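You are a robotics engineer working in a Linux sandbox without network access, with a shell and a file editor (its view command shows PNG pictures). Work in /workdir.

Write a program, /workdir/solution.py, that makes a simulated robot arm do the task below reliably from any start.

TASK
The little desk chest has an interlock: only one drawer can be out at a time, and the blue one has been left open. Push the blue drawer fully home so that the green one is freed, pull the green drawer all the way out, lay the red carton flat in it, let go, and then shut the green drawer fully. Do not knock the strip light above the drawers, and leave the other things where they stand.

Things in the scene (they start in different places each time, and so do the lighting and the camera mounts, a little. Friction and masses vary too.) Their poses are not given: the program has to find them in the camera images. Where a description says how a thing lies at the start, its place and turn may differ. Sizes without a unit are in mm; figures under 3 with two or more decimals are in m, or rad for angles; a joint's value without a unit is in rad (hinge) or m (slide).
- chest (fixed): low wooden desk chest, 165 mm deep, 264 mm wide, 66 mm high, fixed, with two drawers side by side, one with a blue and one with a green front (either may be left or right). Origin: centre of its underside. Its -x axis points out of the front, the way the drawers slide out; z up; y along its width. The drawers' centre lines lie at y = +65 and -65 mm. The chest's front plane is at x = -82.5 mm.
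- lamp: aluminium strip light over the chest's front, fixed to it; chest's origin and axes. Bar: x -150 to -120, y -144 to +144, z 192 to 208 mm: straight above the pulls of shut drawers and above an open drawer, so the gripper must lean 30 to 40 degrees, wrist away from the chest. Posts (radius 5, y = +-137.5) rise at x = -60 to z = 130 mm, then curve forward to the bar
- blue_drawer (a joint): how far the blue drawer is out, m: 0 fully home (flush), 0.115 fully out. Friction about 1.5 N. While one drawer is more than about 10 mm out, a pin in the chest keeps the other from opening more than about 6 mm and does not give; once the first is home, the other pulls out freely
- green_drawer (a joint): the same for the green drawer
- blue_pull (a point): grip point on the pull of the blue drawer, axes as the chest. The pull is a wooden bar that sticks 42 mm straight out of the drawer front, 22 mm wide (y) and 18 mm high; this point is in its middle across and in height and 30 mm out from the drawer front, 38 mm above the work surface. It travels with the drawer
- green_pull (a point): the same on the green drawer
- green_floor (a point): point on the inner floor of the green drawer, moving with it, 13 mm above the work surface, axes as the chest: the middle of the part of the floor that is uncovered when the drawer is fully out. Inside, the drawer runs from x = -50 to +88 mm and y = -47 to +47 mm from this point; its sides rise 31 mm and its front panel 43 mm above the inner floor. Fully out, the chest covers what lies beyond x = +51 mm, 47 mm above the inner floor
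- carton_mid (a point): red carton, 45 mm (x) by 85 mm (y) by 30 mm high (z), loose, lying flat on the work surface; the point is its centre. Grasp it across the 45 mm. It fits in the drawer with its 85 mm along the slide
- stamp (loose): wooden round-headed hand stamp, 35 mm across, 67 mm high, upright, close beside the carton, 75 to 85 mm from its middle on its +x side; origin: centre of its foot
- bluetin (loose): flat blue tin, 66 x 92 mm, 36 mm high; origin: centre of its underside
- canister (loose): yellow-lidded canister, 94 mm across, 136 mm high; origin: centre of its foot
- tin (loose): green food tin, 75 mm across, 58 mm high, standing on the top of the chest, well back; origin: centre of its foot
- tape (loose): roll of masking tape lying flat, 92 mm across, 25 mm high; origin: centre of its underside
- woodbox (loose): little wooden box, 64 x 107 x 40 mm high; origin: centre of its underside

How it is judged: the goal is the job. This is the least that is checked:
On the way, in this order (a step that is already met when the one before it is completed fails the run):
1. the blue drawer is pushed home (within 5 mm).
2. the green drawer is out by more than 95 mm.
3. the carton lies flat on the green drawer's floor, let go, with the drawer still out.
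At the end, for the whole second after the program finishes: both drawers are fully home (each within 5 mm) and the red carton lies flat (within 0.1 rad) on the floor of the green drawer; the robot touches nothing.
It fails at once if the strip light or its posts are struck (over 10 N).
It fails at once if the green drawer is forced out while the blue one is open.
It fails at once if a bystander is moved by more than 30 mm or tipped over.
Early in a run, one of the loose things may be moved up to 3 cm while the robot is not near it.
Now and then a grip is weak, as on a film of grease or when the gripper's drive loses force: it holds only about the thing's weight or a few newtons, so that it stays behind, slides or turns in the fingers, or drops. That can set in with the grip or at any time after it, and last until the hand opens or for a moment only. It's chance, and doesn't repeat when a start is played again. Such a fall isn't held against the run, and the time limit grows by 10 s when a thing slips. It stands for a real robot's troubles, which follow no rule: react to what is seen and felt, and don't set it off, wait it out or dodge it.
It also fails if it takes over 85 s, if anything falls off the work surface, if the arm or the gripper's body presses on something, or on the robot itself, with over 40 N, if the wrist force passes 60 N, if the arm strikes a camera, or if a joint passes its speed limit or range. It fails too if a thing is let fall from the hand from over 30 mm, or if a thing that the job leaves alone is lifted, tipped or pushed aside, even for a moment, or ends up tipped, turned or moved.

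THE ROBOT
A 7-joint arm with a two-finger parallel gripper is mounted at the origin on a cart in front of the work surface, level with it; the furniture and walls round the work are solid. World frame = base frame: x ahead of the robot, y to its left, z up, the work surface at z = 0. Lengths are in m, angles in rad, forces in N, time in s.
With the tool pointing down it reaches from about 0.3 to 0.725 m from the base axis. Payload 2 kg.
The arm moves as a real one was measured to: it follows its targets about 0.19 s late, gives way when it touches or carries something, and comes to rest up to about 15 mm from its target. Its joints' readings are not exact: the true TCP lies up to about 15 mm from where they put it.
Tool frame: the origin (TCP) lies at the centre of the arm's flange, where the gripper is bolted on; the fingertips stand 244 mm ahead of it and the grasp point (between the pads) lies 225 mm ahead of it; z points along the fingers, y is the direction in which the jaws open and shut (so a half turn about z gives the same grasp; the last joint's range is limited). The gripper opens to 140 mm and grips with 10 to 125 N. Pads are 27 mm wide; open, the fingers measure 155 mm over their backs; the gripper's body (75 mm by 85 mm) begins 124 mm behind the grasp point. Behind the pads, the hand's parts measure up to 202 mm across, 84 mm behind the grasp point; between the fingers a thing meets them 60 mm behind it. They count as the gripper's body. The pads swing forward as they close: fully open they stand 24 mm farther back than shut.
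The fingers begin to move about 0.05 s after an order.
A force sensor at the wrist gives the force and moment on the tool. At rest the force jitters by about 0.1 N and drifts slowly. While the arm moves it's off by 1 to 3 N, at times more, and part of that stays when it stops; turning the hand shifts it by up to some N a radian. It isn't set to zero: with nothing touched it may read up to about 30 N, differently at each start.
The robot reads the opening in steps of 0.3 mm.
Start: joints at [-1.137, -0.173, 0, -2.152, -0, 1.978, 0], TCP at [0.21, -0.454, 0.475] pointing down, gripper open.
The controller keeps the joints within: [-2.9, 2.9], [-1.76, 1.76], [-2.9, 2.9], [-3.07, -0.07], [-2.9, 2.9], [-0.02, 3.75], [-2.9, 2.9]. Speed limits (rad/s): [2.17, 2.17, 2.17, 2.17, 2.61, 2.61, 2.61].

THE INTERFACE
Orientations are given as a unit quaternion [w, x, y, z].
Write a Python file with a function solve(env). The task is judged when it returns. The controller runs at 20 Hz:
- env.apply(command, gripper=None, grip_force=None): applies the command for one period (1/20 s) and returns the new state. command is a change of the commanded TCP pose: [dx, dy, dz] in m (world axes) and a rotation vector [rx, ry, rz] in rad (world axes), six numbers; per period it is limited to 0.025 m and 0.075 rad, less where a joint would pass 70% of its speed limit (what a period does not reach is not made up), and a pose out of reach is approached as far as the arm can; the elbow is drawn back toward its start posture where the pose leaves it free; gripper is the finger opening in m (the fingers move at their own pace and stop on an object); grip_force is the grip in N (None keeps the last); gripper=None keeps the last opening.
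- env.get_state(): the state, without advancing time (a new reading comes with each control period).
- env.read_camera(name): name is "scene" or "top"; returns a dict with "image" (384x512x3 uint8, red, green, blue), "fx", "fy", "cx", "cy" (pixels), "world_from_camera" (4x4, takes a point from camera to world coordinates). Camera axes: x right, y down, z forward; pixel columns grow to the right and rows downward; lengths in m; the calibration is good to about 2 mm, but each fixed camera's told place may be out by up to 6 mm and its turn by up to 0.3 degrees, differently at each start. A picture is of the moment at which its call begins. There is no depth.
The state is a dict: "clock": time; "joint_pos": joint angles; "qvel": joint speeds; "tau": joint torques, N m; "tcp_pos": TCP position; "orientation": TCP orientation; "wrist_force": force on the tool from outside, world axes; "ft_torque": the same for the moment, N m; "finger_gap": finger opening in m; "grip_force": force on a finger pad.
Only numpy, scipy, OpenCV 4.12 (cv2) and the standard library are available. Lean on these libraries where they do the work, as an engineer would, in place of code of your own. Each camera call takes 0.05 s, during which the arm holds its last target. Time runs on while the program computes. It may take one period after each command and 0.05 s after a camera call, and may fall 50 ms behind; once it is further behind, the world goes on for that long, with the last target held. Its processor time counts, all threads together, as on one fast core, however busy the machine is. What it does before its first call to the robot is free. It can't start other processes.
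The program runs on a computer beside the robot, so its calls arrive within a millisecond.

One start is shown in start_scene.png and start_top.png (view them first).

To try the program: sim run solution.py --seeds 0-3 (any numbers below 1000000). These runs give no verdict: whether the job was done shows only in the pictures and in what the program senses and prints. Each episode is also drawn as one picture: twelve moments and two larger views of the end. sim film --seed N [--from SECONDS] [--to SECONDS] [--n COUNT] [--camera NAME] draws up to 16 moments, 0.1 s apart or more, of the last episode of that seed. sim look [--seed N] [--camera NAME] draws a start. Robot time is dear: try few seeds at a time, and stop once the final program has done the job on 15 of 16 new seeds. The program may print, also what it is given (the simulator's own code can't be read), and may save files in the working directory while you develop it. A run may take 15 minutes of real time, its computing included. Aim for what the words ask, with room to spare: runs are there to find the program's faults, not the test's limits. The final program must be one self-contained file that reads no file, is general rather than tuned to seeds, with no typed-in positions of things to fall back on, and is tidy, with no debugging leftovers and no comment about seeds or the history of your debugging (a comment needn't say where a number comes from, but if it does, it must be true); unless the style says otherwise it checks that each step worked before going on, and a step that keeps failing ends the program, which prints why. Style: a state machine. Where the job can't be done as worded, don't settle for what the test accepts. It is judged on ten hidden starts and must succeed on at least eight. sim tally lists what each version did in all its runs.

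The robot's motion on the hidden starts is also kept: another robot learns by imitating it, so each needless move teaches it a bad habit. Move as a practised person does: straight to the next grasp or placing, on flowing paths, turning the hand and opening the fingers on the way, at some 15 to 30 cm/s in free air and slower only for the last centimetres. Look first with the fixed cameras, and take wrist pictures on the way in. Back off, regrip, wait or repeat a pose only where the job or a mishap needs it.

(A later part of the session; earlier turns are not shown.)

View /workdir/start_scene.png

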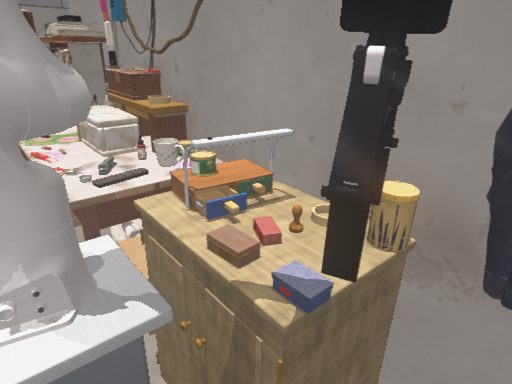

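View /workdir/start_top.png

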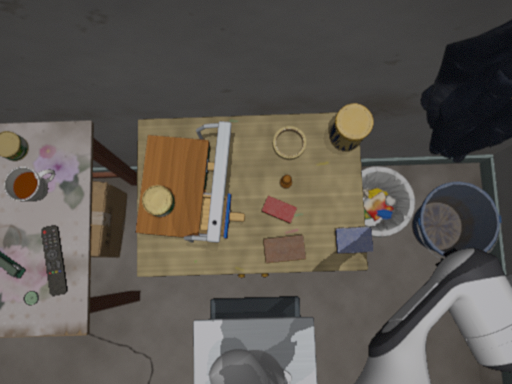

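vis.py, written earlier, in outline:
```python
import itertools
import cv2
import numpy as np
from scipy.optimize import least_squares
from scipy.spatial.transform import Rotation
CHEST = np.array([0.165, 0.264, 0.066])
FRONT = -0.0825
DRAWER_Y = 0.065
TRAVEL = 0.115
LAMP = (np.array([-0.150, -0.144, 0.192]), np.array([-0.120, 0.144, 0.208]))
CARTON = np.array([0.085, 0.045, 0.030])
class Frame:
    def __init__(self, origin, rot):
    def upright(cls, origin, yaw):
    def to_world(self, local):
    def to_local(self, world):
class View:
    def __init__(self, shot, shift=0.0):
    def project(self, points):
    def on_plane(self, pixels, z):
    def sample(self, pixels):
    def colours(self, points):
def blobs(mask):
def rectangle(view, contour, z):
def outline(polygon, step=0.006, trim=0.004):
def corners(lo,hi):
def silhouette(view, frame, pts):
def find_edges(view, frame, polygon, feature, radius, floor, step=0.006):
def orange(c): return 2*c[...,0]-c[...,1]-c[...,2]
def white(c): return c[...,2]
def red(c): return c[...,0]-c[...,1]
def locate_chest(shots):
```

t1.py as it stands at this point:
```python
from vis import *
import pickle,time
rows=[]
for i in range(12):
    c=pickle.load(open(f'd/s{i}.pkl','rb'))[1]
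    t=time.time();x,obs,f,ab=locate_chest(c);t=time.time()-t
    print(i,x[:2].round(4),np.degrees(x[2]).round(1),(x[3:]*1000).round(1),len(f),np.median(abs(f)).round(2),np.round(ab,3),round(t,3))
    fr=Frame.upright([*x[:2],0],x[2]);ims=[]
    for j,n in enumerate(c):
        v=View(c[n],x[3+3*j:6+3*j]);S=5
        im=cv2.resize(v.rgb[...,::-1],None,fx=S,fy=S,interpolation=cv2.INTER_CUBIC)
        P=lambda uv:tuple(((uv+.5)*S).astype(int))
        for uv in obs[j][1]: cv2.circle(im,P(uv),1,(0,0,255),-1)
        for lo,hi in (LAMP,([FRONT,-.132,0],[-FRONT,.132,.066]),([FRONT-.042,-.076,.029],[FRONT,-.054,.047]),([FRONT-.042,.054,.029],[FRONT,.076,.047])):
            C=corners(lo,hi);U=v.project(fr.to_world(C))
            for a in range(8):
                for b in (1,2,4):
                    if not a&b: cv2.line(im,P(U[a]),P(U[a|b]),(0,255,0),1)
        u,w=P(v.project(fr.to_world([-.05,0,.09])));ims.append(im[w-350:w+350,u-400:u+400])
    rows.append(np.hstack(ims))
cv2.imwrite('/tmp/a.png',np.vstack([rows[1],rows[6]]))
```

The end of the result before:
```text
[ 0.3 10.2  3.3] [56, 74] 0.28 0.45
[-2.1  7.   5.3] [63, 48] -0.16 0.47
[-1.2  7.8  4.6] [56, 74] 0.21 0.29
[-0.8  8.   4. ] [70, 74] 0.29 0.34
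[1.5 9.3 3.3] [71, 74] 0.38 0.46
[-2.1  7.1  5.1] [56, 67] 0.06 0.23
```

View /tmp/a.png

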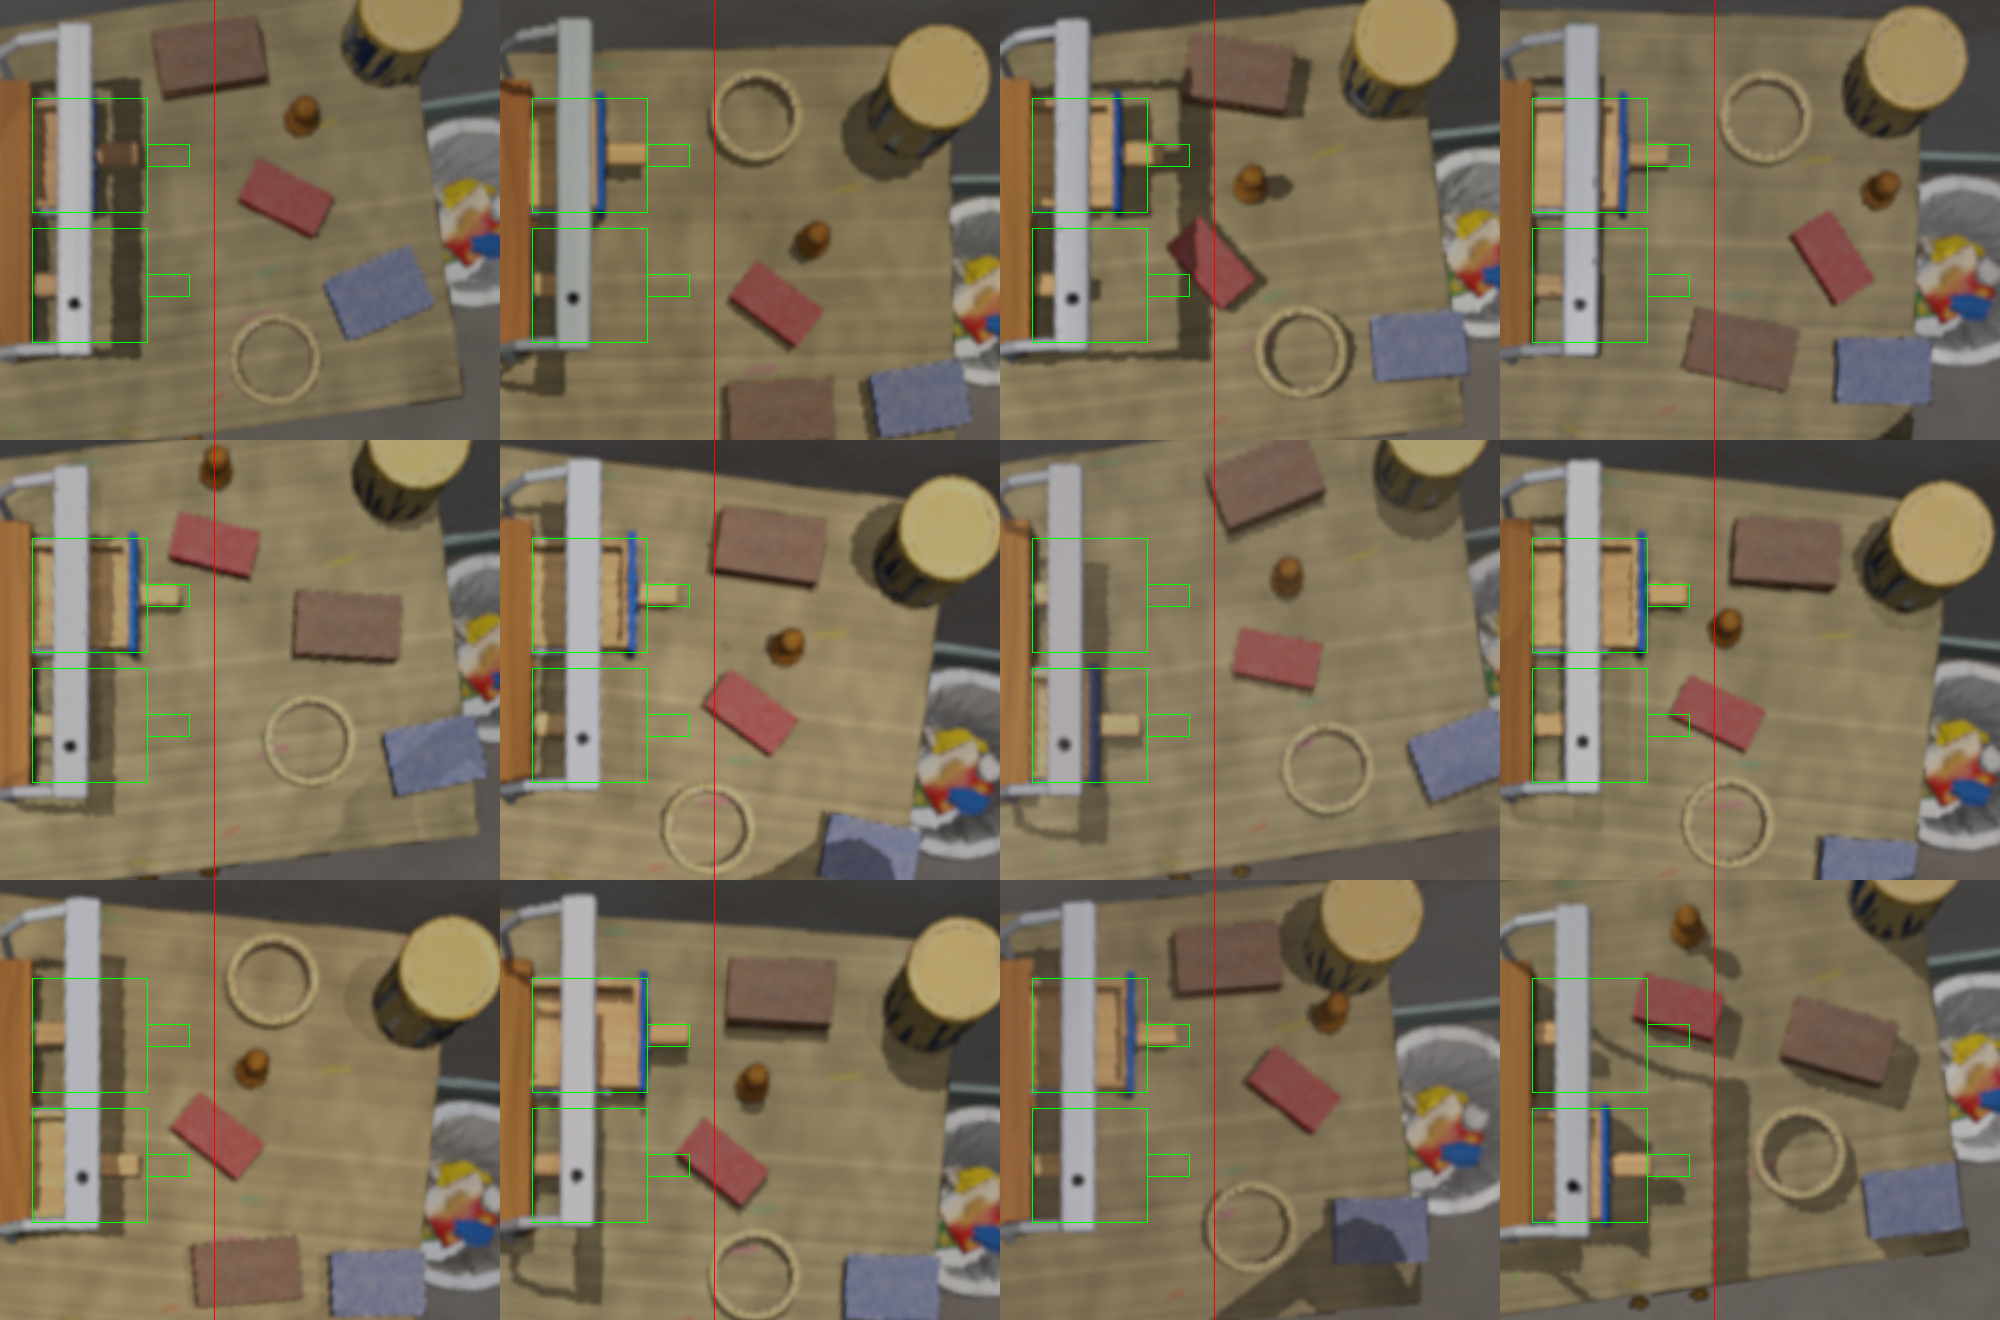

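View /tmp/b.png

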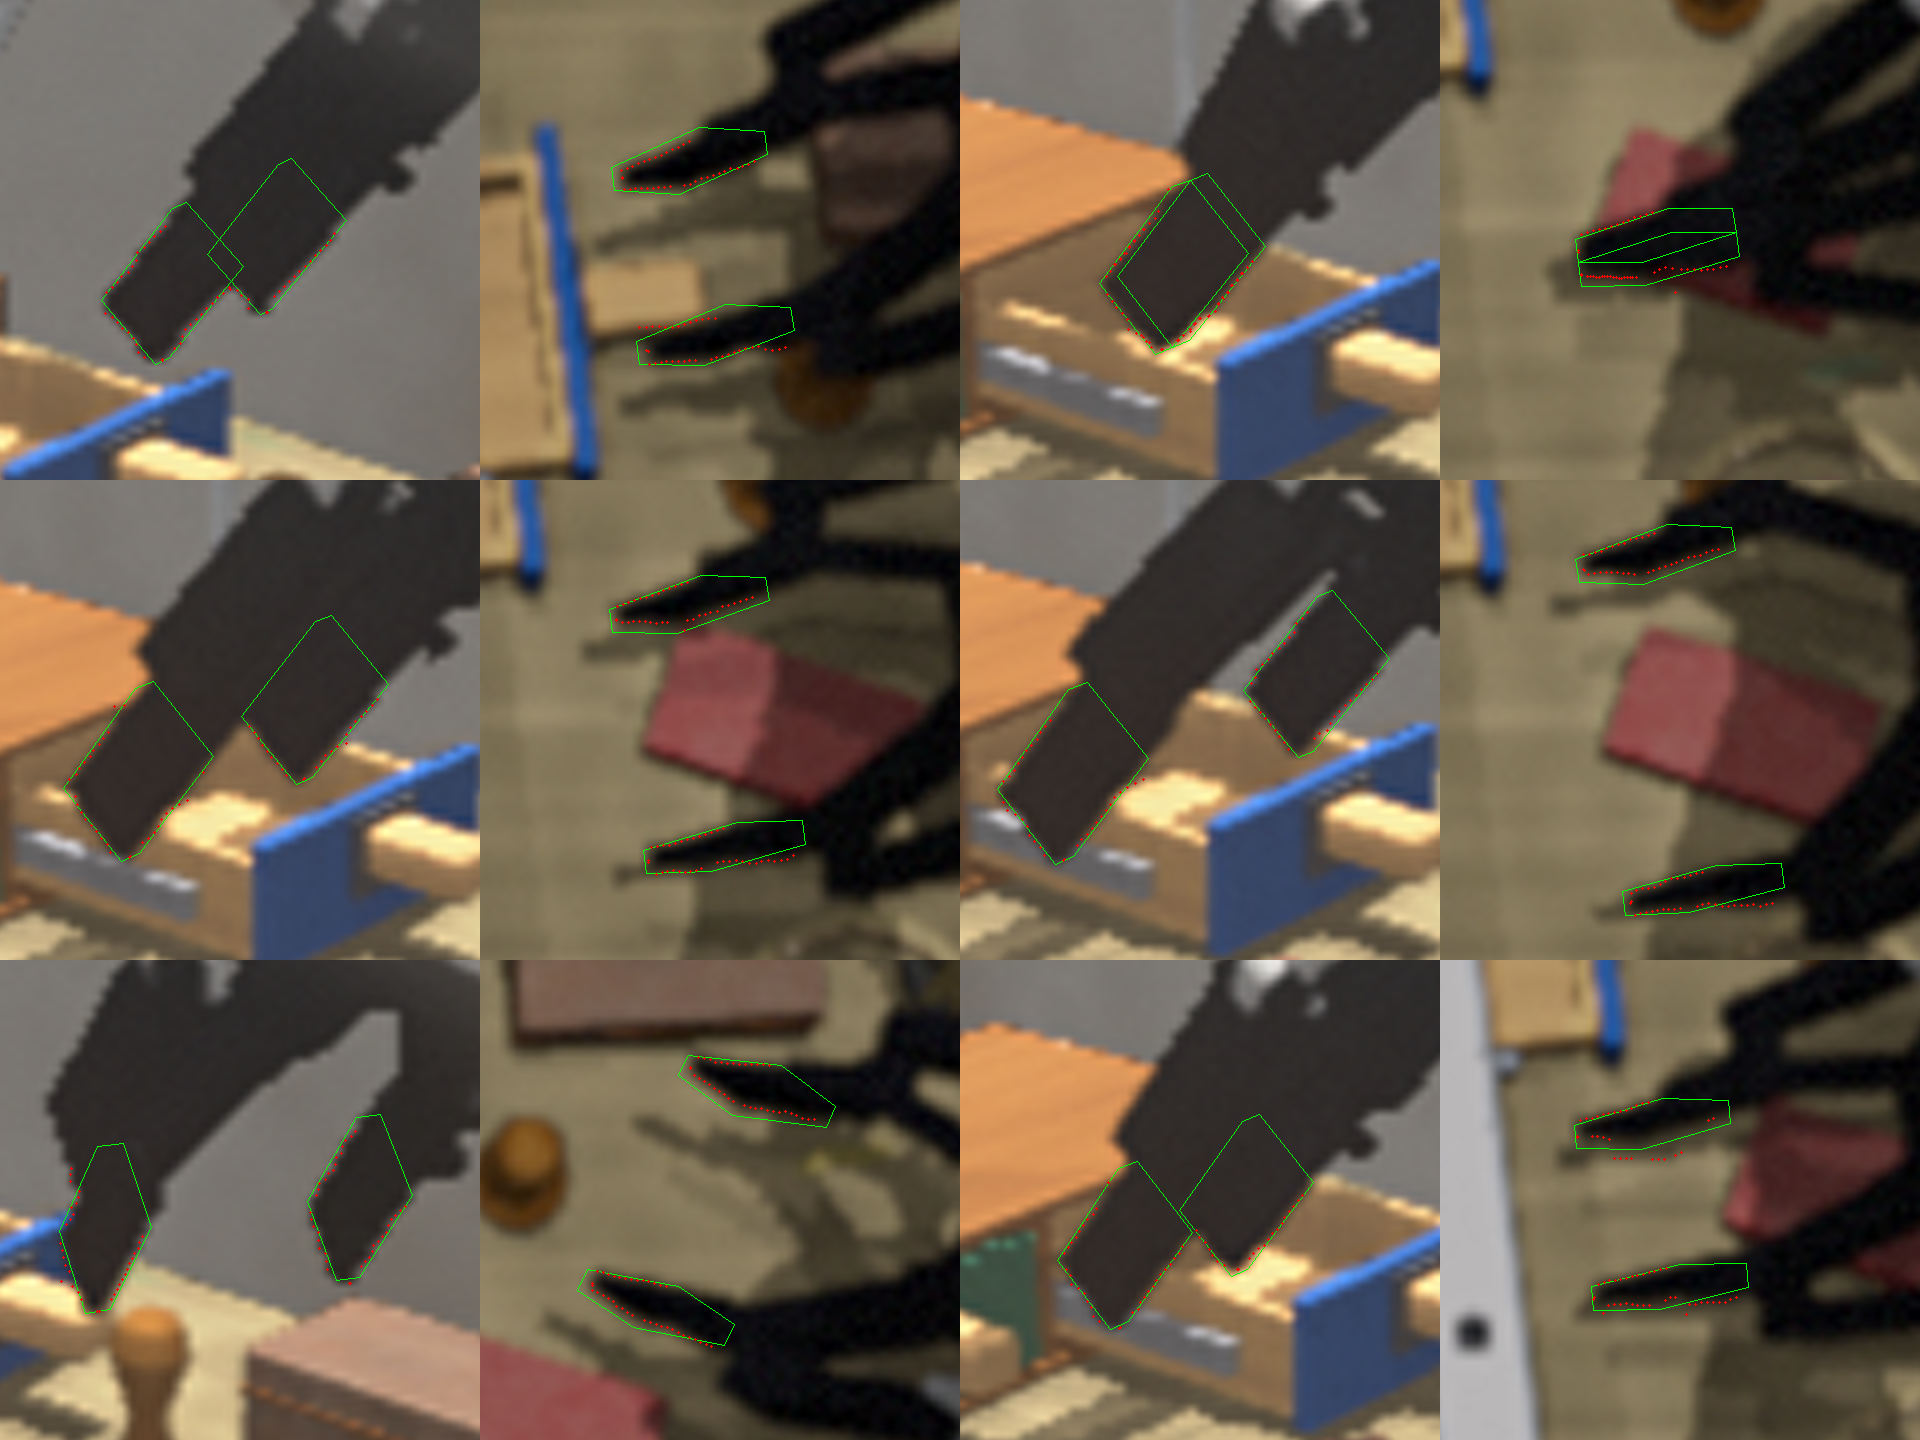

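```bash
cd /workdir; mkdir -p looks; time (for s in $(seq 100 171); do f=$(sim look --seed $s --camera top | awk '{print $2}'); mv $f looks/t$s.png; done); cat > t4.py <<'E'
from vis import *
import pickle
c=pickle.load(open(f'd/s1.pkl','rb'))[1]['top']
out=[]
for i in range(100,172):
    c['image']=cv2.imread(f'looks/t{i}.png')[...,::-1].copy()
    x,*_=locate_chest({'top':c});fr=Frame.upright([*x[:2],0],x[2]);v=View(c,x[3:6])
    X,Y=np.meshgrid(-np.arange(0.12,0.5,.0016),np.arange(-.2,.2,.0016))
    im=v.colours(fr.to_world(np.dstack([X,Y,0*X+.035]))).astype(np.uint8)[...,::-1].copy()
    P=lambda x,y:(int((x-120)/1.6),int((y+200)/1.6))
    for y in(-65,65):
        cv2.rectangle(im,P(82,y-57),P(197.5,y+57),(0,255,0));cv2.rectangle(im,P(197.5,y-11),P(239.5,y+11),(0,255,0))
    cv2.putText(im,str(i),(190,240),0,.5,(255,255,255))
    out.append(im)
for k in(0,1):cv2.imwrite(f'/tmp/l{k}.png',np.vstack([np.hstack(out[i:i+6]) for i in range(36*k,36*k+36,6)]))
E
python3 t4.py
```

View /tmp/l0.png

View /tmp/l1.png

```text

real	9m42.923s
user	0m5.262s
sys	0m2.557s
```

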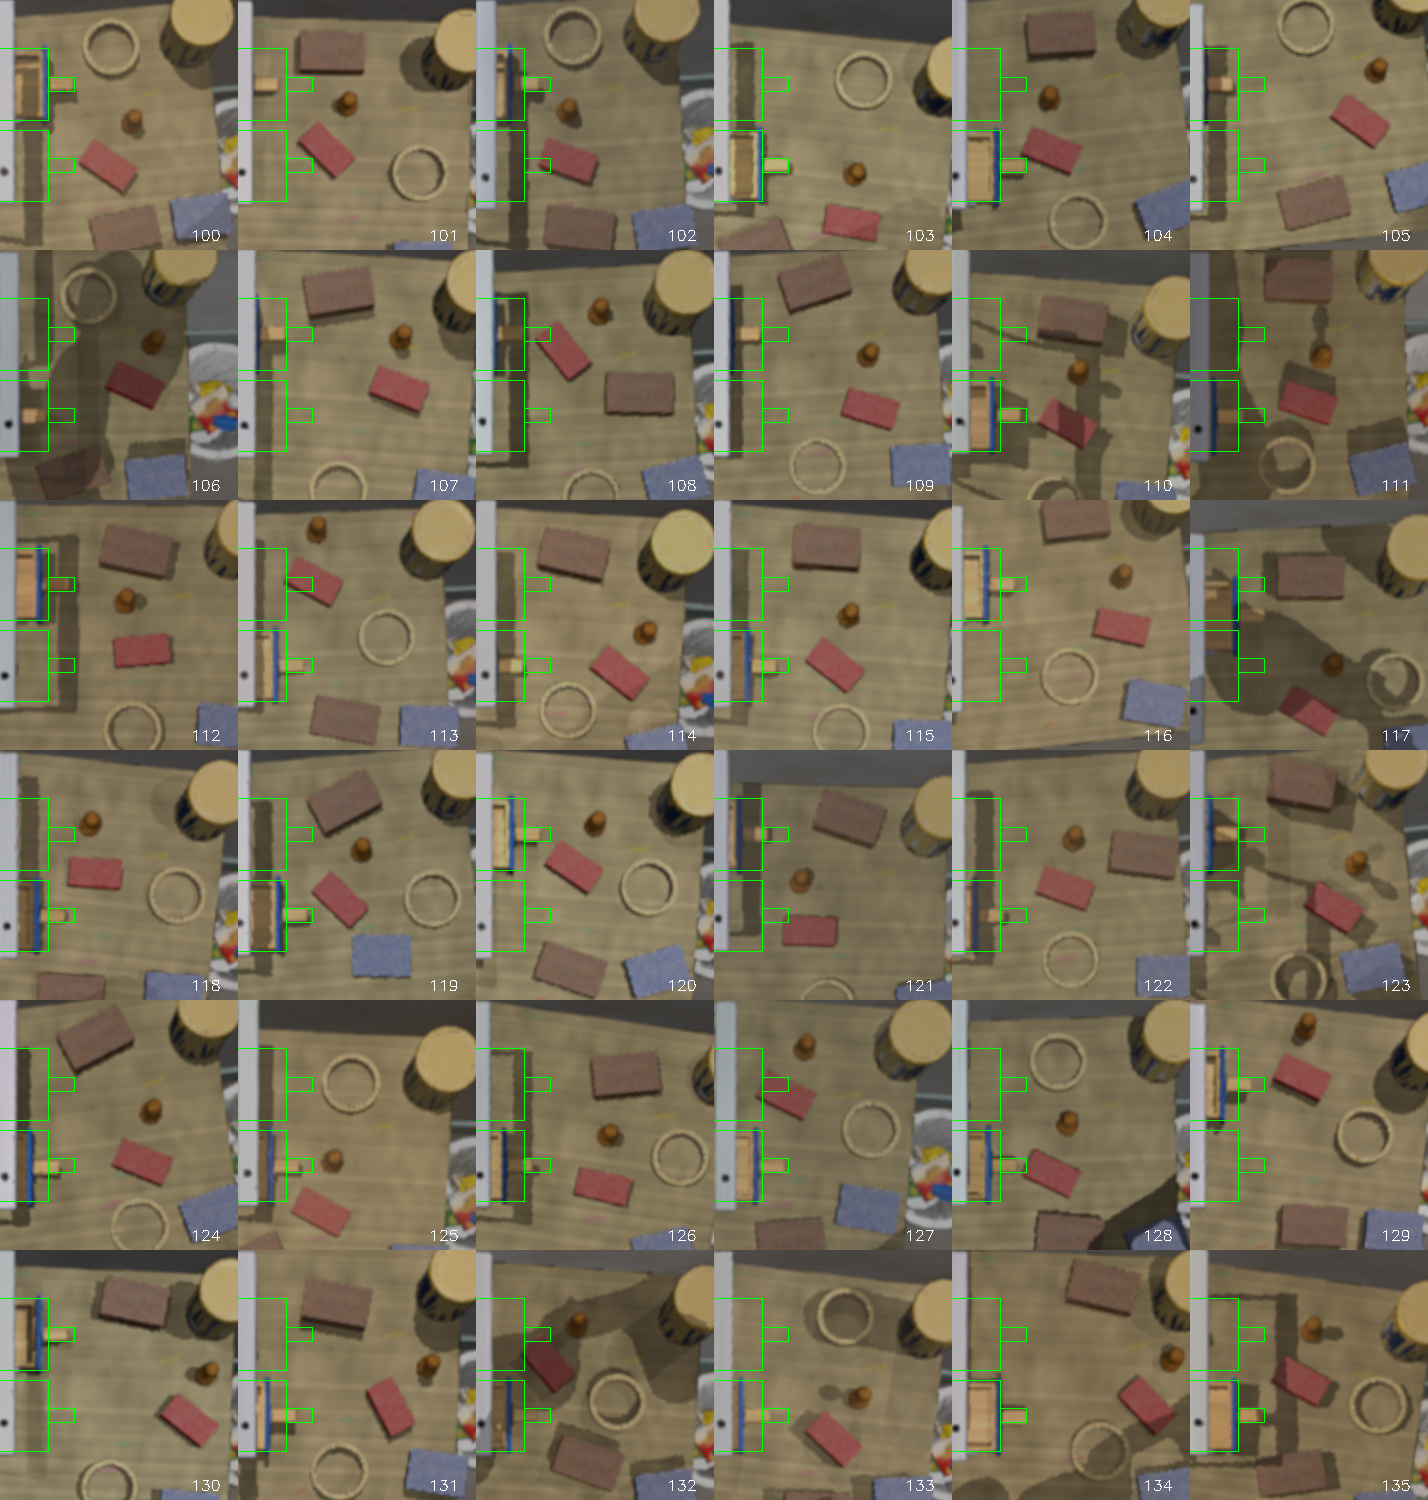

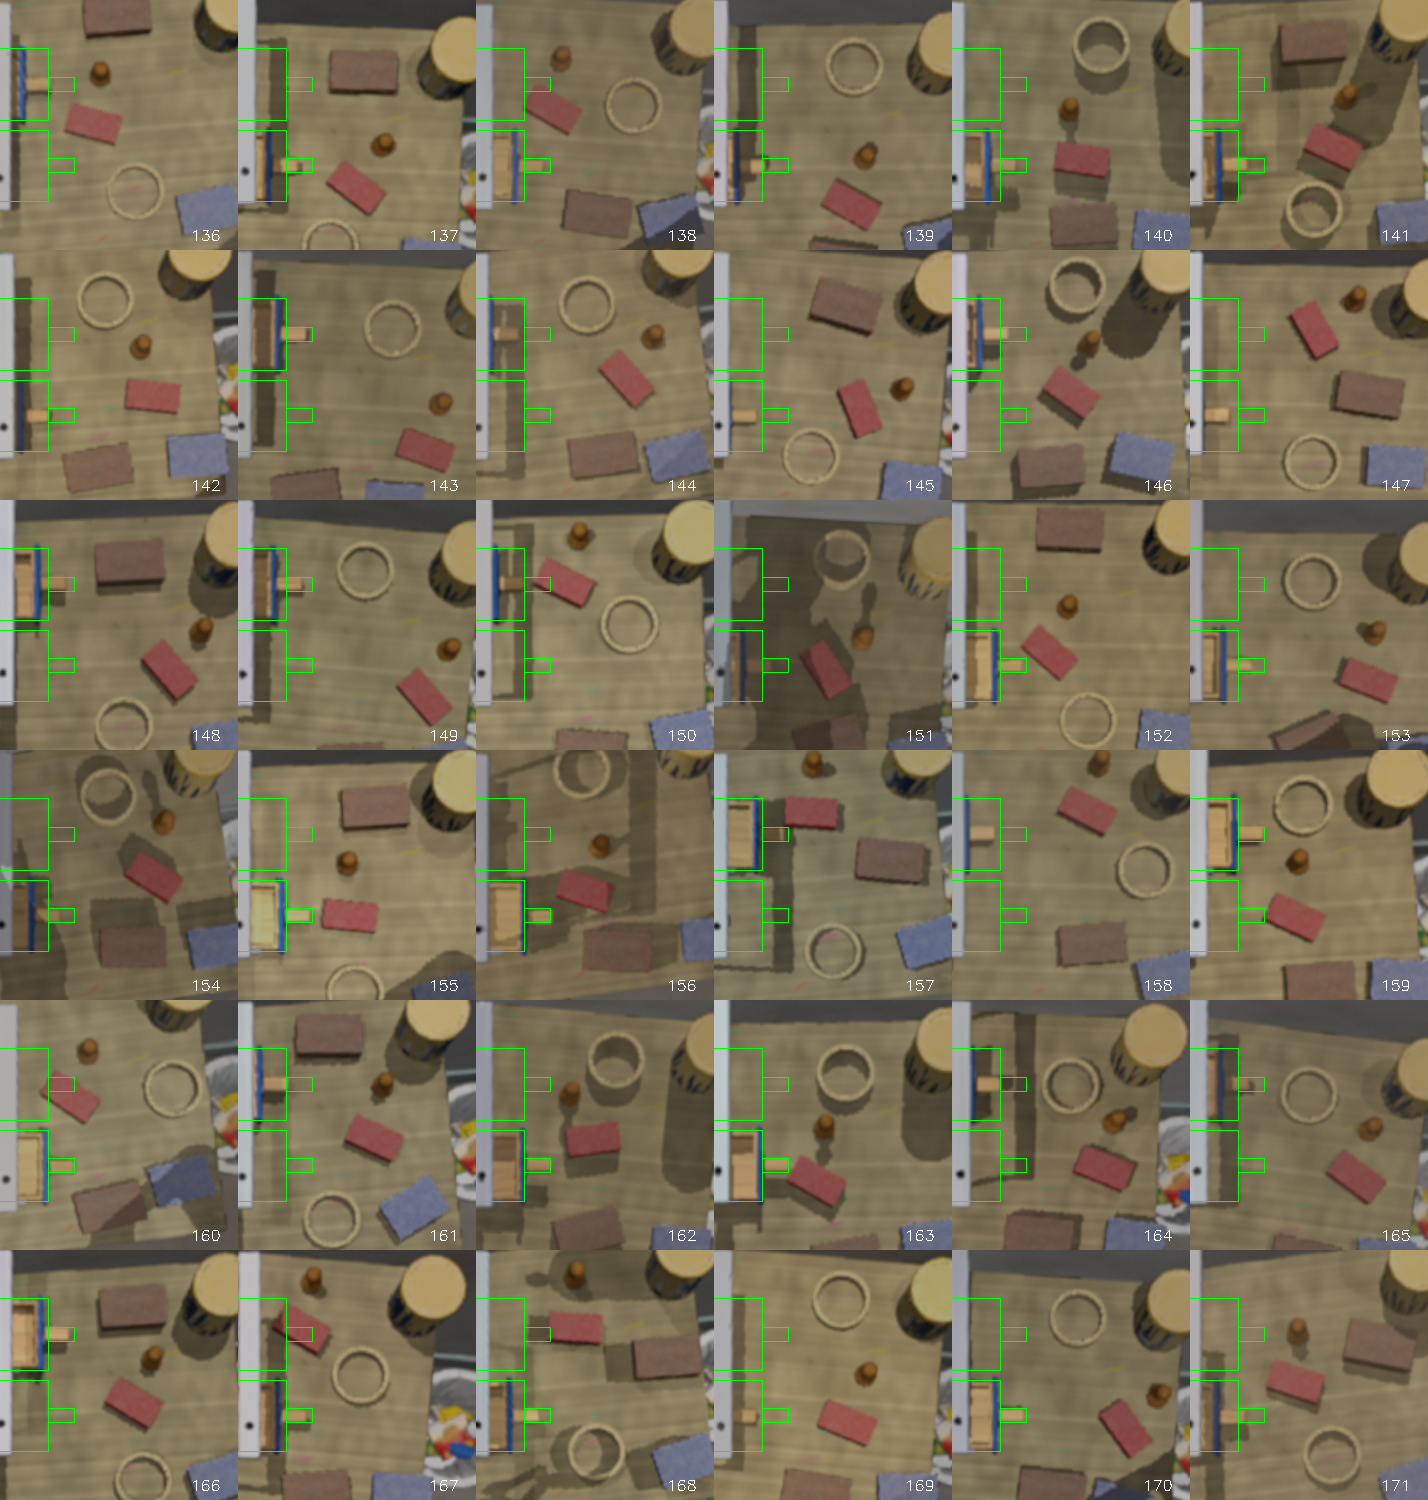

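```bash
cd /workdir; python3 -c "import scipy,numpy;print(scipy.__version__,numpy.__version__)"; cat > part1.py <<'E'
"""Shut the blue drawer, open the green one, lay the red carton in it and shut it again.

Both fixed cameras are first registered to the chest. The fingertips are measured in the same
pictures on each approach, which cancels the errors of the cameras' poses and the joint readings.
"""
import itertools
from collections import Counter, deque, namedtuple

import cv2
import numpy as np
from scipy.optimize import differential_evolution, least_squares
from scipy.spatial.transform import Rotation

cv2.setNumThreads(1)

# Sizes in m. Chest frame: x into the chest, y along its width, z up.
CHEST = np.array([0.165, 0.264, 0.066])
FRONT = -CHEST[0] / 2
DRAWER_Y = 0.065
TRAVEL = 0.115
PANEL = np.array([0.006, 0.114, 0.048])
PANEL_TOP = 0.056
PULL = np.array([0.042, 0.022, 0.018])
PULL_Z = 0.038
FLOOR_X, FLOOR_Z = FRONT - 0.051, 0.013
LAMP = np.array([0.030, 0.288, 0.016])
LAMP_AT = np.array([-0.135, 0.0, 0.200])
CARTON = np.array([0.085, 0.045, 0.030])
STAMP_RADIUS, STAMP_HEAD_RADIUS, STAMP_HEIGHT = 0.0175, 0.013, 0.067
CANISTER_RADIUS, CANISTER_HEIGHT = 0.047, 0.136

# The hand, in the tool frame.
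GRASP_DEPTH = 0.225
PAD_WIDTH, PAD_THICKNESS = 0.027, 0.0075

CAMERAS = ("scene", "top")
UP = np.array([0.0, 0.0, 1.0])


# ---------------------------------------------------------------- geometry

class Frame:
    """A rigid pose: origin p and rotation matrix R."""

    def __init__(self, p, R):
        self.p, self.R = np.asarray(p, float), R

    @classmethod
    def upright(cls, p, yaw):
        c, s = np.cos(yaw), np.sin(yaw)
        return cls(p, np.array([[c, -s, 0.0], [s, c, 0.0], [0.0, 0.0, 1.0]]))

    @property
    def yaw(self):
        return np.arctan2(self.R[1, 0], self.R[0, 0])

    def to_world(self, local):
        return np.asarray(local) @ self.R.T + self.p

    def to_local(self, world):
        return (np.asarray(world) - self.p) @ self.R

    def at(self, local):
        return Frame(self.to_world(local), self.R)

    def inverse(self):
        return Frame(-self.p @ self.R, self.R.T)

    def __matmul__(self, other):
        return Frame(self.to_world(other.p), self.R @ other.R)


def wrap(angle, period=2 * np.pi):
    return (angle + period / 2) % period - period / 2


def corners(size, centre=0.0):
    return np.array(list(itertools.product((-0.5, 0.5), repeat=3))) * size + centre


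def tip_reach(gap):
    """How far the fingertips stand ahead of the grasp point; they swing back as they open."""
    return 0.019 - 0.1 + np.sqrt(0.1 ** 2 - (gap / 2 - 0.005) ** 2)


# ---------------------------------------------------------------- pictures

class View:
    """One picture, with the camera's told place corrected by `shift`."""

    def __init__(self, shot, shift=0.0, hand=None, gap=None):
        self.rgb = shot["image"]
        self.R = shot["world_from_camera"][:3, :3]
        self.eye = shot["world_from_camera"][:3, 3] + shift
        self.focal = np.array([shot["fx"], shot["fy"]])
        self.centre = np.array([shot["cx"], shot["cy"]])
        self.hand, self.gap = hand, gap     # joint and finger readings at that moment

    def project(self, points):
        cam = (points - self.eye) @ self.R
        return cam[..., :2] / cam[..., 2:] * self.focal + self.centre

    def on_plane(self, pixels, z):
        rays = (pixels - self.centre) / self.focal @ self.R[:, :2].T + self.R[:, 2]
        return self.eye + rays * (z - self.eye[2]) / rays[..., 2:]


def sample(image, pixels):
    return cv2.remap(image, pixels.astype(np.float32), None, cv2.INTER_LINEAR,
                     borderMode=cv2.BORDER_REPLICATE)


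def ramp(value, zero, one):
    return np.clip((value - zero) / (one - zero), 0.0, 1.0)


# Colour classes, 0 to 1 per pixel. They use ratios, so that shadows hardly change them.

def is_red(r, g, b):
    return ramp(np.minimum(r - 2 * g + b, r - g) / (r + g + b + 30), 0.04, 0.11)


def is_blue(r, g, b):
    return ramp((b - np.maximum(r, g)) / (r + g + b + 30), 0.02, 0.09)


def is_green(r, g, b):
    return ramp((2 * g - np.maximum(r, b) - r) / (r + g + b + 30), 0.02, 0.09)


def is_orange(r, g, b):
    return ramp(np.minimum(r - g, 1.5 * (g - b)) / (r + g + b + 30), 0.07, 0.12)


def is_amber(r, g, b):
    return ramp(np.minimum(r - b, 2.5 * (g - b)) / (r + b + 15), 0.30, 0.44)


def is_grey(r, g, b):
    high, low = np.maximum(np.maximum(r, g), b), np.minimum(np.minimum(r, g), b)
    return ramp((high - low) / (high + 25), 0.19, 0.13)


def is_black(r, g, b):
    high = np.maximum(np.maximum(r, g), b)
    return ramp(high, 85, 60) * ramp(high - np.minimum(np.minimum(r, g), b), 26, 14)


def box_edges():
    """A box's 12 edges: start and end corner, and the faces to their left and right."""
    unit = corners(2.0)
    normals = np.vstack([np.eye(3), -np.eye(3)])
    edges = []
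    for a, b in itertools.combinations(range(8), 2):
        if np.sum(unit[a] != unit[b]) == 1:
            left, right = np.flatnonzero(normals @ (unit[a] + unit[b]) == 2)
            if np.cross(normals[left], normals[right]) @ (unit[b] - unit[a]) < 0:
                left, right = right, left
            edges.append((a, b, left, right))
    return np.array(edges).T


EDGE_FROM, EDGE_TO, EDGE_LEFT, EDGE_RIGHT = box_edges()


class Evidence:
    """How well the silhouettes of boxes near `centre` match one colour class in one view.

    A pixel of the class counts 1, any other -`against`, except that grey ones count nothing:
    they may be the robot or the lamp standing in front.
    """

    def __init__(self, view, colour, centre, reach, against=0.4):
        self.view = view
        pixels = view.project(corners(2 * np.asarray(reach), centre))
        limit = np.array(view.rgb.shape[1::-1])
        self.origin = np.clip(pixels.min(0), 0, limit - 2).astype(int)
        end = np.clip(pixels.max(0), self.origin + 2, limit).astype(int)
        crop = view.rgb[self.origin[1]:end[1], self.origin[0]:end[0]]
        channels = cv2.split(crop.astype(np.float32))
        member = colour(*channels)
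        votes = member - against * (1 - member) * (1 - is_grey(*channels))
        self.total = member.sum()
        self.votes, self.members = (np.cumsum(np.pad(m, 1), 1, np.float32) for m in (votes, member))

    def inside(self, size, origins, rotations, table=None):
        """Sum over each box's silhouette, as an integral round its rim; and its area."""
        table = self.votes if table is None else table
        pixels = self.view.project(origins[:, None] + corners(size) @ rotations.swapaxes(1, 2))
        eye = ((self.view.eye - origins)[:, None] @ rotations)[:, 0]
        facing = np.hstack([eye > size / 2, -eye > size / 2]).astype(float)
        pixels = (pixels - self.origin + (0.5, 1.0)).astype(np.float32)
        start, run = pixels[:, EDGE_FROM], pixels[:, EDGE_TO] - pixels[:, EDGE_FROM]
        rise = (facing[:, EDGE_RIGHT] - facing[:, EDGE_LEFT]) * run[..., 1]
        steps = (np.arange(8, dtype=np.float32)[:, None] + 0.5) / 8
        along = sample(table, start.reshape(-1, 1, 2) + run.reshape(-1, 1, 2) * steps)
        return ((along.mean(1).reshape(rise.shape) * rise).sum(1),
                ((start[..., 0] + run[..., 0] / 2) * rise).sum(1))


# fill: share of the silhouette that shows the colour; cover: share of the colour inside it.
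Fit = namedtuple("Fit", "frame fill cover")


def fit_box(views, colour, size, guess, span, effort=1, against=0.4):
    """Best pose of a coloured box within +-span (x, y, z, yaw, pitch, roll) of the frame `guess`."""
    span = np.asarray(span, float)
    free = np.flatnonzero(span)
    extent = np.linalg.norm(size) / 2 * np.array([1, 1, span[4:].any()])
    reach = np.abs(guess.R) @ (span[:3] + np.maximum(extent, size / 2))
    maps = [Evidence(view, colour, guess.p, reach, against) for view in views]

    def poses(x):
        full = np.zeros((x.shape[1], 6))
        full[:, free] = x.T
        return guess.to_world(full[:, :3]), guess.R @ Rotation.from_euler("ZYX", full[:, 3:]).as_matrix()

    def cost(x):
        boxes = poses(x)
        return -sum(m.inside(size, *boxes)[0] for m in maps)

    best = differential_evolution(cost, [(-s, s) for s in span[free]], popsize=16 * effort,
                                  maxiter=6 * len(free) * effort, tol=0.001, mutation=(0.4, 0.8),
                                  recombination=0.9, polish=False, vectorized=True,
                                  updating="deferred", seed=0).x
    origin, rotation = poses(best[:, None])
    seen, area = np.sum([m.inside(size, origin, rotation, m.members) for m in maps], 0)[:, 0]
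    return Fit(Frame(origin[0], rotation[0]), seen / area, seen / max(sum(m.total for m in maps), 1))


def blob_centres(view, colour, z, least):
    """Where the patches of a colour lie if they are at height z; only those `least` m wide."""
    mask = (colour(*cv2.split(view.rgb.astype(np.float32))) > 0.5).astype(np.uint8)
    width = int(least * view.focal[0] / (view.eye[2] - z)) | 1
    mask = cv2.morphologyEx(mask, cv2.MORPH_OPEN,
                            cv2.getStructuringElement(cv2.MORPH_ELLIPSE, (width, width)))
    _, _, stats, centres = cv2.connectedComponentsWithStats(mask)
    return view.on_plane(centres[1:][np.argsort(-stats[1:, cv2.CC_STAT_AREA])], z)


def silhouette(view, frame, vertices):
    pixels = view.project(frame.to_world(vertices)).astype(np.float32)
    return vertices[cv2.convexHull(pixels, returnPoints=False)[:, 0]]


def find_edges(view, frame, polygon, weights, radius, spacing):
    """Where the picture, its channels mixed by `weights`, falls most steeply across an outline.

    Returns the points of the outline that found an edge, the pixels and the outward normals.
    """
    points, tangents = [], []
    for a, b in zip(polygon, np.roll(polygon, -1, 0)):
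        count = int(np.linalg.norm(b - a) / spacing)
        points.append(a + np.outer((np.arange(count) + 1) / (count + 1), b - a))
        tangents.append(np.tile(0.01 * (b - a), (count, 1)))
    points, tangents = np.vstack(points), np.vstack(tangents)
    pixels = view.project(frame.to_world(points))
    normals = (view.project(frame.to_world(points + tangents)) - pixels)[:, ::-1] * (1, -1)
    normals /= np.linalg.norm(normals, axis=1, keepdims=True)
    normals *= np.sign(np.sum(normals * (pixels - pixels.mean(0)), 1, keepdims=True))
    steps = np.arange(-radius - 1, radius + 1.1, 0.5)
    profile = sample(view.rgb, pixels[:, None] + steps[:, None] * normals[:, None]) @ np.array(weights, float)
    fall = profile[:, :-3] - profile[:, 3:]
    peak = np.clip(fall.argmax(1), 1, fall.shape[1] - 2)
    before, at, after = (fall[np.arange(len(peak)), peak + k] for k in (-1, 0, 1))
    found = (at > 15) & (at >= before) & (at >= after)
    offset = steps[peak] + 0.75 + 0.25 * (before - after) / np.minimum(before - 2 * at + after, -1e-6)
    return points[found], (pixels + offset[:, None] * normals)[found], normals[found]


def edge_errors(view, frame, edges):
    points, pixels, normals = edges
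    return np.sum((view.project(frame.to_world(points)) - pixels) * normals, 1)


def joined(edge_sets):
    return [np.vstack(part) for part in zip(*edge_sets)]


# ---------------------------------------------------------------- finding things

def find_chest(shots):
    """The chest's frame and a shift for each camera that makes both agree on it, or None."""
    top = View(shots["top"])
    centres = blob_centres(top, is_orange, CHEST[2], 0.06)
    if not len(centres):
        return None
    guess = Frame(centres[0] - UP * CHEST[2] / 2, np.eye(3))
    box = fit_box([top], is_orange, CHEST, guess, [0.07, 0.07, 0, 1.7, 0, 0], effort=2, against=1).frame
    bar = np.linspace(LAMP_AT - (0, 0.13, 0), LAMP_AT + (0, 0.13, 0), 30)[None]
    ways = [Frame.upright(box.p * (1, 1, 0), box.yaw + turn) for turn in (0, np.pi)]
    chest = max(ways, key=lambda way: sample(top.rgb, top.project(way.to_world(bar)))[..., 2].mean())

    lid = corners(CHEST * (1, 1, 0), UP * CHEST[2])
    bevel = 0.004
    lamp = np.vstack([corners(LAMP - 2 * bevel * (1 - axis), LAMP_AT) for axis in np.eye(3)])

    def unpack(x):
        return (Frame.upright([x[0], x[1], 0], x[2]),
                [View(shots[name], shift) for name, shift in zip(CAMERAS, x[3:].reshape(2, 3))])

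    def errors(x, edges):
        frame, views = unpack(x)
        return np.concatenate([edge_errors(v, frame, e) for v, e in zip(views, edges)] + [x[3:] / 0.005])

    def robust(z):
        """Cauchy loss on the edges, plain squares on the six camera shifts."""
        rho = np.array([np.log1p(z), 1 / (1 + z), -1 / (1 + z) ** 2])
        rho[:, -6:] = z[-6:], np.ones(6), np.zeros(6)
        return rho

    x = np.r_[chest.p[:2], chest.yaw, np.zeros(6)]
    for radius, scale in ((8, 3.0), (4, 1.0), (2, 0.5)):
        frame, views = unpack(x)
        edges = [joined([find_edges(v, frame, silhouette(v, frame, lid), (2, -1, -1), radius, 0.006),
                         find_edges(v, frame, silhouette(v, frame, lamp), (0, 0, 1), radius, 0.006)])
                 for v in views]
        x = least_squares(errors, x, args=(edges,), loss=robust, f_scale=scale, x_scale=0.01,
                          max_nfev=10).x
    frame, views = unpack(x)
    if min(np.sum(np.abs(edge_errors(v, frame, e)) < 0.7) for v, e in zip(views, edges)) < 70:
        return None
    return frame, dict(zip(CAMERAS, x[3:].reshape(2, 3)))


def find_drawer(views, chest, side, colour):
    """How far the drawer at y = side is out, and the share of its front that shows the colour."""
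    outs = np.arange(-0.010, TRAVEL + 0.012, 0.001)
    origins = chest.to_world([[FRONT + PANEL[0] / 2 - out, side, PANEL_TOP - PANEL[2] / 2] for out in outs])
    rotations = np.broadcast_to(chest.R, (len(outs), 3, 3))
    maps = [Evidence(view, colour, origins.mean(0), (0.09, 0.09, 0.03), against=0) for view in views]
    seen, area = np.sum([m.inside(PANEL, origins, rotations) for m in maps], 0)
    weight = np.maximum(seen - 0.97 * seen.max(), 0) + 1e-12
    return np.average(outs, weights=weight), np.average(seen / area, weights=weight)


def find_canister(top, chest):
    """The foot of the canister, from its yellow lid: a disc yellower than the ring round it."""
    cell = 0.003
    x, y = np.meshgrid(np.arange(-0.65, FRONT - 0.06, cell), np.arange(-0.35, 0.35, cell))
    grid = chest.to_world(np.dstack([x, y, np.full_like(x, CANISTER_HEIGHT)]))
    _, g, b = cv2.split(sample(top.rgb, top.project(grid)).astype(np.float32))
    distance = np.hypot(*np.mgrid[-20:21, -20:21]) * cell
    disc = np.abs(distance - CANISTER_RADIUS + 0.008) < 0.006
    ring = np.abs(distance - CANISTER_RADIUS - 0.006) < 0.004
    contrast = cv2.filter2D(g - b, -1, disc / disc.sum() - ring / ring.sum())
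    return grid.reshape(-1, 3)[contrast.argmax()] * (1, 1, 0)


def find_fingers(views, offset, span):
    """True place of the fingertips minus their read place, within +-span of `offset`; or None."""
    length = 0.042

    def pads(view):
        y, z = (view.gap + PAD_THICKNESS) / 2 - 0.0005, tip_reach(view.gap) - length / 2
        return np.array([[0, y, z], [0, -y, z]])

    pad = np.array([PAD_WIDTH, PAD_THICKNESS - 0.001, length])
    trials = offset + np.mgrid[-3:4, -3:4, -3:4].reshape(3, -1).T * span / 3
    score = 0
    for view in views:
        dark = Evidence(view, is_black, view.hand.p + offset, np.full(3, 0.05 + span), against=0)
        rotations = np.broadcast_to(view.hand.R, (len(trials), 3, 3))
        for centre in view.hand.to_world(pads(view)):
            ahead = centre + 0.005 * view.hand.R[:, 2]
            score = score + 2 * dark.inside(pad, centre + trials, rotations)[0]
            score = score - dark.inside(pad + 0.012, ahead + trials, rotations)[0]
    found = trials[np.argmax(score)]

    def errors(x, edges):
        return np.concatenate([edge_errors(v, Frame(v.hand.p + x, v.hand.R), e) for v, e in zip(views, edges)])

    for radius in (3, 2):
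        edges = []
        for view in views:
            hand = Frame(view.hand.p + found, view.hand.R)
            points, pixels, normals = joined(
                find_edges(view, hand, silhouette(view, hand, corners(pad, centre)), (-0.4, -0.3, -0.3),
                           radius, 0.003) for centre in pads(view))
            keep = points[:, 2] > tip_reach(view.gap) - length + 0.003
            if not keep.any():
                return None
            keep &= sample(view.rgb, (pixels - 1.5 * normals)[None])[0].max(1) < 85
            edges.append((points[keep], pixels[keep], normals[keep]))
        if min(len(e[0]) for e in edges) < 15:
            return None
        fit = least_squares(errors, found, args=(edges,), loss="cauchy", f_scale=0.7, x_scale=0.01, max_nfev=8)
        found = fit.x
    return found if np.sum(np.abs(fit.fun) < 0.8) > 40 else None


def find_carton(top, chest):
    """The carton lying flat anywhere in front of the chest, seen from above; or None."""
    fits = []
    for centre in blob_centres(top, is_red, CARTON[2], 0.02):
        x, y, _ = chest.to_local(centre)
        if -0.6 < x < FRONT and abs(y) < 0.3:
            guess = Frame(centre - UP * CARTON[2] / 2, chest.R)
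            fits.append(fit_box([top], is_red, CARTON, guess, [0.015, 0.015, 0, 1.7, 0, 0]))
    best = max(fits, key=lambda fit: fit.fill, default=None)
    return best.frame if best and best.fill > 0.7 else None


def find_stamp(top, carton):
    """The foot of the stamp that stands beside the carton, or None."""
    centres = blob_centres(top, is_amber, STAMP_HEIGHT / 2, 0.016)
    if not len(centres):
        return None
    misses = np.linalg.norm(np.abs(carton.to_local(centres))[:, :2] - (0, 0.08), axis=1)
    return track_stamp([top], centres[misses.argmin()] * (1, 1, 0), 0.01) if misses.min() < 0.06 else None


def track_stamp(views, foot, span):
    """The foot of the stamp within +-span of `foot`, or None if too little of it shows."""
    size = np.array([0.026, 0.026, STAMP_HEIGHT])
    fit = fit_box(views, is_amber, size, Frame(foot + UP * size[2] / 2, np.eye(3)), [span, span, 0, 0, 0, 0])
    return fit.frame.p * (1, 1, 0) if fit.fill > 0.5 else None
E
cat > t5.py <<'E'
from part1 import *
import pickle,time
np.set_printoptions(precision=1,suppress=True,linewidth=200)
def T(f,*a,**k):
    t=time.process_time();r=f(*a,**k);ts.append(int(1000*(time.process_time()-t)));return r
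for i in range(12):
    ts=[];c=pickle.load(open(f'd/s{i}.pkl','rb'))[1]
    ch,sh=T(find_chest,c);vs=[View(c[n],sh[n]) for n in CAMERAS]
    dr=[np.array(T(find_drawer,vs,ch,s,col))*[1000,100] for col in(is_blue,is_green) for s in(.065,-.065)]
    ca=T(find_carton,vs[1],ch);st=T(find_stamp,vs[1],ca);can=T(find_canister,vs[1],ch)
    f=T(fit_box,vs[:1],is_red,CARTON,ca.at([.01,.012,0]),[.04,.04,0,.5,0,0]); f6=T(fit_box,vs,is_red,CARTON,ca,[.015,.015,.015,.2,.5,0])
    s2=T(track_stamp,vs,st+.01*np.array([1,1,0]),.04);s3=track_stamp(vs[:1],st+.01*np.array([1,1,0]),.04)
    print(i,ch.p[:2]*1000,round(np.degrees(ch.yaw),1),sh['scene']*1000,sh['top']*1000,*dr,'can',ch.to_local(can)*1000,ts)
    print('    scene-only',ca.to_local(f.frame.p)*1000,np.degrees(f.frame.yaw-ca.yaw).round(1),round(f.fill,2),round(f.cover,2),'5dof',ca.to_local(f6.frame.p)*1000,np.degrees(f6.frame.R[2,0]).round(1),round(f6.fill,2),'stamp',ca.to_local(st)*1000,None if s2 is None else (s2-st)*1000,None if s3 is None else (s3-st)*1000)
x,shots,log,pics=pickle.load(open('d/e1.pkl','rb'))
ch,sh=find_chest(shots)
for p in pics:
    vs=[]
    for n,(s,c) in zip(CAMERAS,p):
        R=Rotation.from_quat(s['orientation'],scalar_first=True).as_matrix()
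        vs.append(View(c,sh[n],Frame(s['tcp_pos']+.225*R[:,2],R),s['finger_gap']))
    ts=[];print([T(find_fingers,vs,np.array(o),.021)*1000 for o in([0,0,0],[.015,-.008,-.01],[-.015,.02,.02])],ts)
E
python3 t5.py
```

```text
1.16.1 2.3.5
0 [516.5 175.7] 81.5 [ 3.4  3.5 -5.3] [-3.4 -3.5  3.6] [118.5   5.4] [62.2 60.6] [ 0.2 53.9] [99.   0.4] can [-440. -185.    0.] [199, 5, 4, 5, 5, 128, 32, 16, 48, 113, 55]
    scene-only [-1.5  0.8  0. ] 2.4 0.56 0.83 5dof [-0.  -0.8 -5.5] 9.8 0.69 stamp [ 23.7 -77.3 -15. ] None None
1 [530.1 198.3] 88.7 [-1.9  6.  -0.5] [ 1.9 -6.   4.8] [118.    7.8] [71.  71.2] [-0.8 54.3] [45.7  0.3] can [-467. -113.    0.] [217, 5, 6, 6, 6, 104, 48, 23, 41, 102, 38]
    scene-only [1.3 1.  0. ] -1.4 0.96 0.9 5dof [0.  0.6 0.6] -0.2 0.95 stamp [  9.9 -71.4 -15. ] None None
2 [532.9 181.4] 82.9 [ 6.   2.2 -1.4] [-6.  -2.2  1.9] [125.8   5.4] [86.8 68.7] [-2.2 53. ] [80.8  0.4] can [-437. -152.    0.] [194, 5, 6, 5, 5, 98, 30, 15, 36, 70, 37]
    scene-only [4.  2.7 0. ] 1.8 0.94 0.98 5dof [-0.5  0.6  3.2] -0.3 0.94 stamp [ 32.3 -77.7 -15. ] None None
3 [482.7 156.3] 91.7 [3.3 0.6 0. ] [-3.3 -0.6  5.5] [125.8   6.8] [91.8 64.9] [-1.8 53.8] [93.   0.4] can [-443. -134.    0.] [170, 5, 4, 4, 4, 89, 37, 14, 43, 78, 35]
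    scene-only [7.2 5.  0. ] 0.5 0.1 0.44 5dof [ 0.9  2.1 12.6] 9.8 0.4 stamp [ 30.9 -71.7 -15. ] None None
4 [498.8 196.2] 82.5 [ 2.7  3.7 -3.3] [-2.7 -3.7  9.6] [126.    1.1] [102.6  67.9] [-0.7 52. ] [83.   0.4] can [-449. -191.    0.] [204, 5, 5, 5, 5, 136, 37, 15, 34, 79, 34]
    scene-only [ 5.7 -1.3  0. ] 1.1 0.51 0.99 5dof [0.7 0.8 1. ] 2.5 0.7 stamp [ 16.3 -71.4 -15. ] None None
5 [478.3 168.6] 97.1 [ 2.5  3.6 -1.7] [-2.5 -3.6  9.7] [126.    7.4] [100.6  65.1] [-2.6 52.5] [58.2  0.5] can [-473. -104.    0.] [178, 5, 5, 5, 5, 145, 24, 11, 36, 74, 36]
    scene-only [ 9.5 -0.5  0. ] -2.5 0.93 0.94 5dof [0.  1.6 4.8] -3.0 0.93 stamp [  8.8 -70.7 -15. ] [ 3.9 -2.3  0. ] None
6 [509.7 217.3] 81.9 [ 2.1  2.1 -5.6] [-2.1 -2.1  2.8] [63.4 68.1] [-0.7  5.6] [46.6  1.1] [-3.5 43.7] can [-470. -200.    0.] [203, 5, 5, 6, 6, 97, 36, 11, 31, 76, 34]
    scene-only [7.1 1.4 0. ] -1.9 0.94 0.98 5dof [0.3 2.5 3.6] -2.1 0.92 stamp [  6.2 -79.6 -15. ] None None
7 [488.6 177. ] 96.4 [ 3.1  3.2 -0.2] [-3.1 -3.2  5.1] [126.    5.4] [111.2  64.1] [-2.3 48.4] [86.   0.3] can [-464.  -98.    0.] [193, 5, 5, 8, 9, 93, 34, 13, 33, 74, 36]
    scene-only [4.1 2.4 0. ] -3.7 0.92 0.99 5dof [0.6 1.8 1.8] -0.6 0.91 stamp [ 28.7 -78.4 -15. ] None None
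8 [484.  171.6] 95.5 [ 3.1  5.6 -5.4] [-3.1 -5.6  3.1] [60.  51.5] [18.7 11.9] [37.7  1.8] [-3.4 34.3] can [-473. -104.    0.] [184, 5, 5, 5, 5, 140, 33, 15, 40, 51, 22]
    scene-only [7.8 2.  0. ] -0.6 0.92 0.97 5dof [0.3 2.1 5.1] -2.2 0.92 stamp [ 16.8 -71.3 -15. ] None None
9 [505.4 190.7] 93.9 [ 6.4  1.8 -4.9] [-6.4 -1.8  5. ] [126.    3.3] [112.2  68.5] [-2.1 50.8] [3.  0.5] can [-143.  -35.    0.] [224, 6, 6, 6, 6, 112, 37, 17, 50, 103, 23]
    scene-only [0.4 1.6 0. ] -1.0 0.95 0.96 5dof [-0.1  1.2  0.7] -1.3 0.95 stamp [ 24.8 -77.4 -15. ] [2.9 0.3 0. ] None
10 [517.3 145. ] 83.9 [ 1.1  2.8 -5.9] [-1.1 -2.8  3.5] [126.    4.3] [100.  67.] [-2.9 52.5] [57.   0.5] can [-404. -158.    0.] [126, 4, 4, 3, 3, 94, 33, 15, 39, 91, 35]
    scene-only [4.6 1.8 0. ] 0.3 0.77 0.88 5dof [0.8 0.8 0.6] 2.9 0.82 stamp [ 19.4 -81.8 -15. ] None None
11 [479.7 185. ] 81.9 [-0.3  1.   2.3] [ 0.3 -1.   8.3] [75.  75.1] [15.7  6.9] [48.1  1.7] [ 0.9 49.8] can [-446. -215.    0.] [125, 4, 4, 3, 3, 57, 18, 7, 25, 52, 24]
    scene-only [2.3 0.8 0. ] -1.1 0.95 0.96 5dof [0.3 0.5 0.6] -1.4 0.95 stamp [ 11.8 -74.9 -15. ] [4.1 1.2 0. ] None
[array([-2. ,  9.4,  2.4]), array([-2.1,  9.2,  2.5]), array([-2.1,  9.2,  2.5])] [39, 45, 44]
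[array([-2.8,  7.4,  3.3]), array([-3.3,  6.9,  3.5]), array([-2.7,  7.5,  3.2])] [51, 46, 38]
[array([-2.9,  6.7,  3.8]), array([-3. ,  6.7,  3.9]), array([-3. ,  6.7,  3.9])] [43, 39, 41]
[array([-2.5,  7. ,  3.3]), array([-2.5,  7.1,  3.3]), array([-2.5,  7. ,  3.3])] [52, 49, 49]
[array([-1.1,  5.9,  6.8]), array([-1.3,  5.6,  7.3]), array([-1.3,  5.5,  7.3])] [57, 47, 51]
[array([-3.8,  5.8,  4.4]), array([-4. ,  5.6,  4.5]), array([-3.8,  5.8,  4.4])] [40, 48, 41]
```

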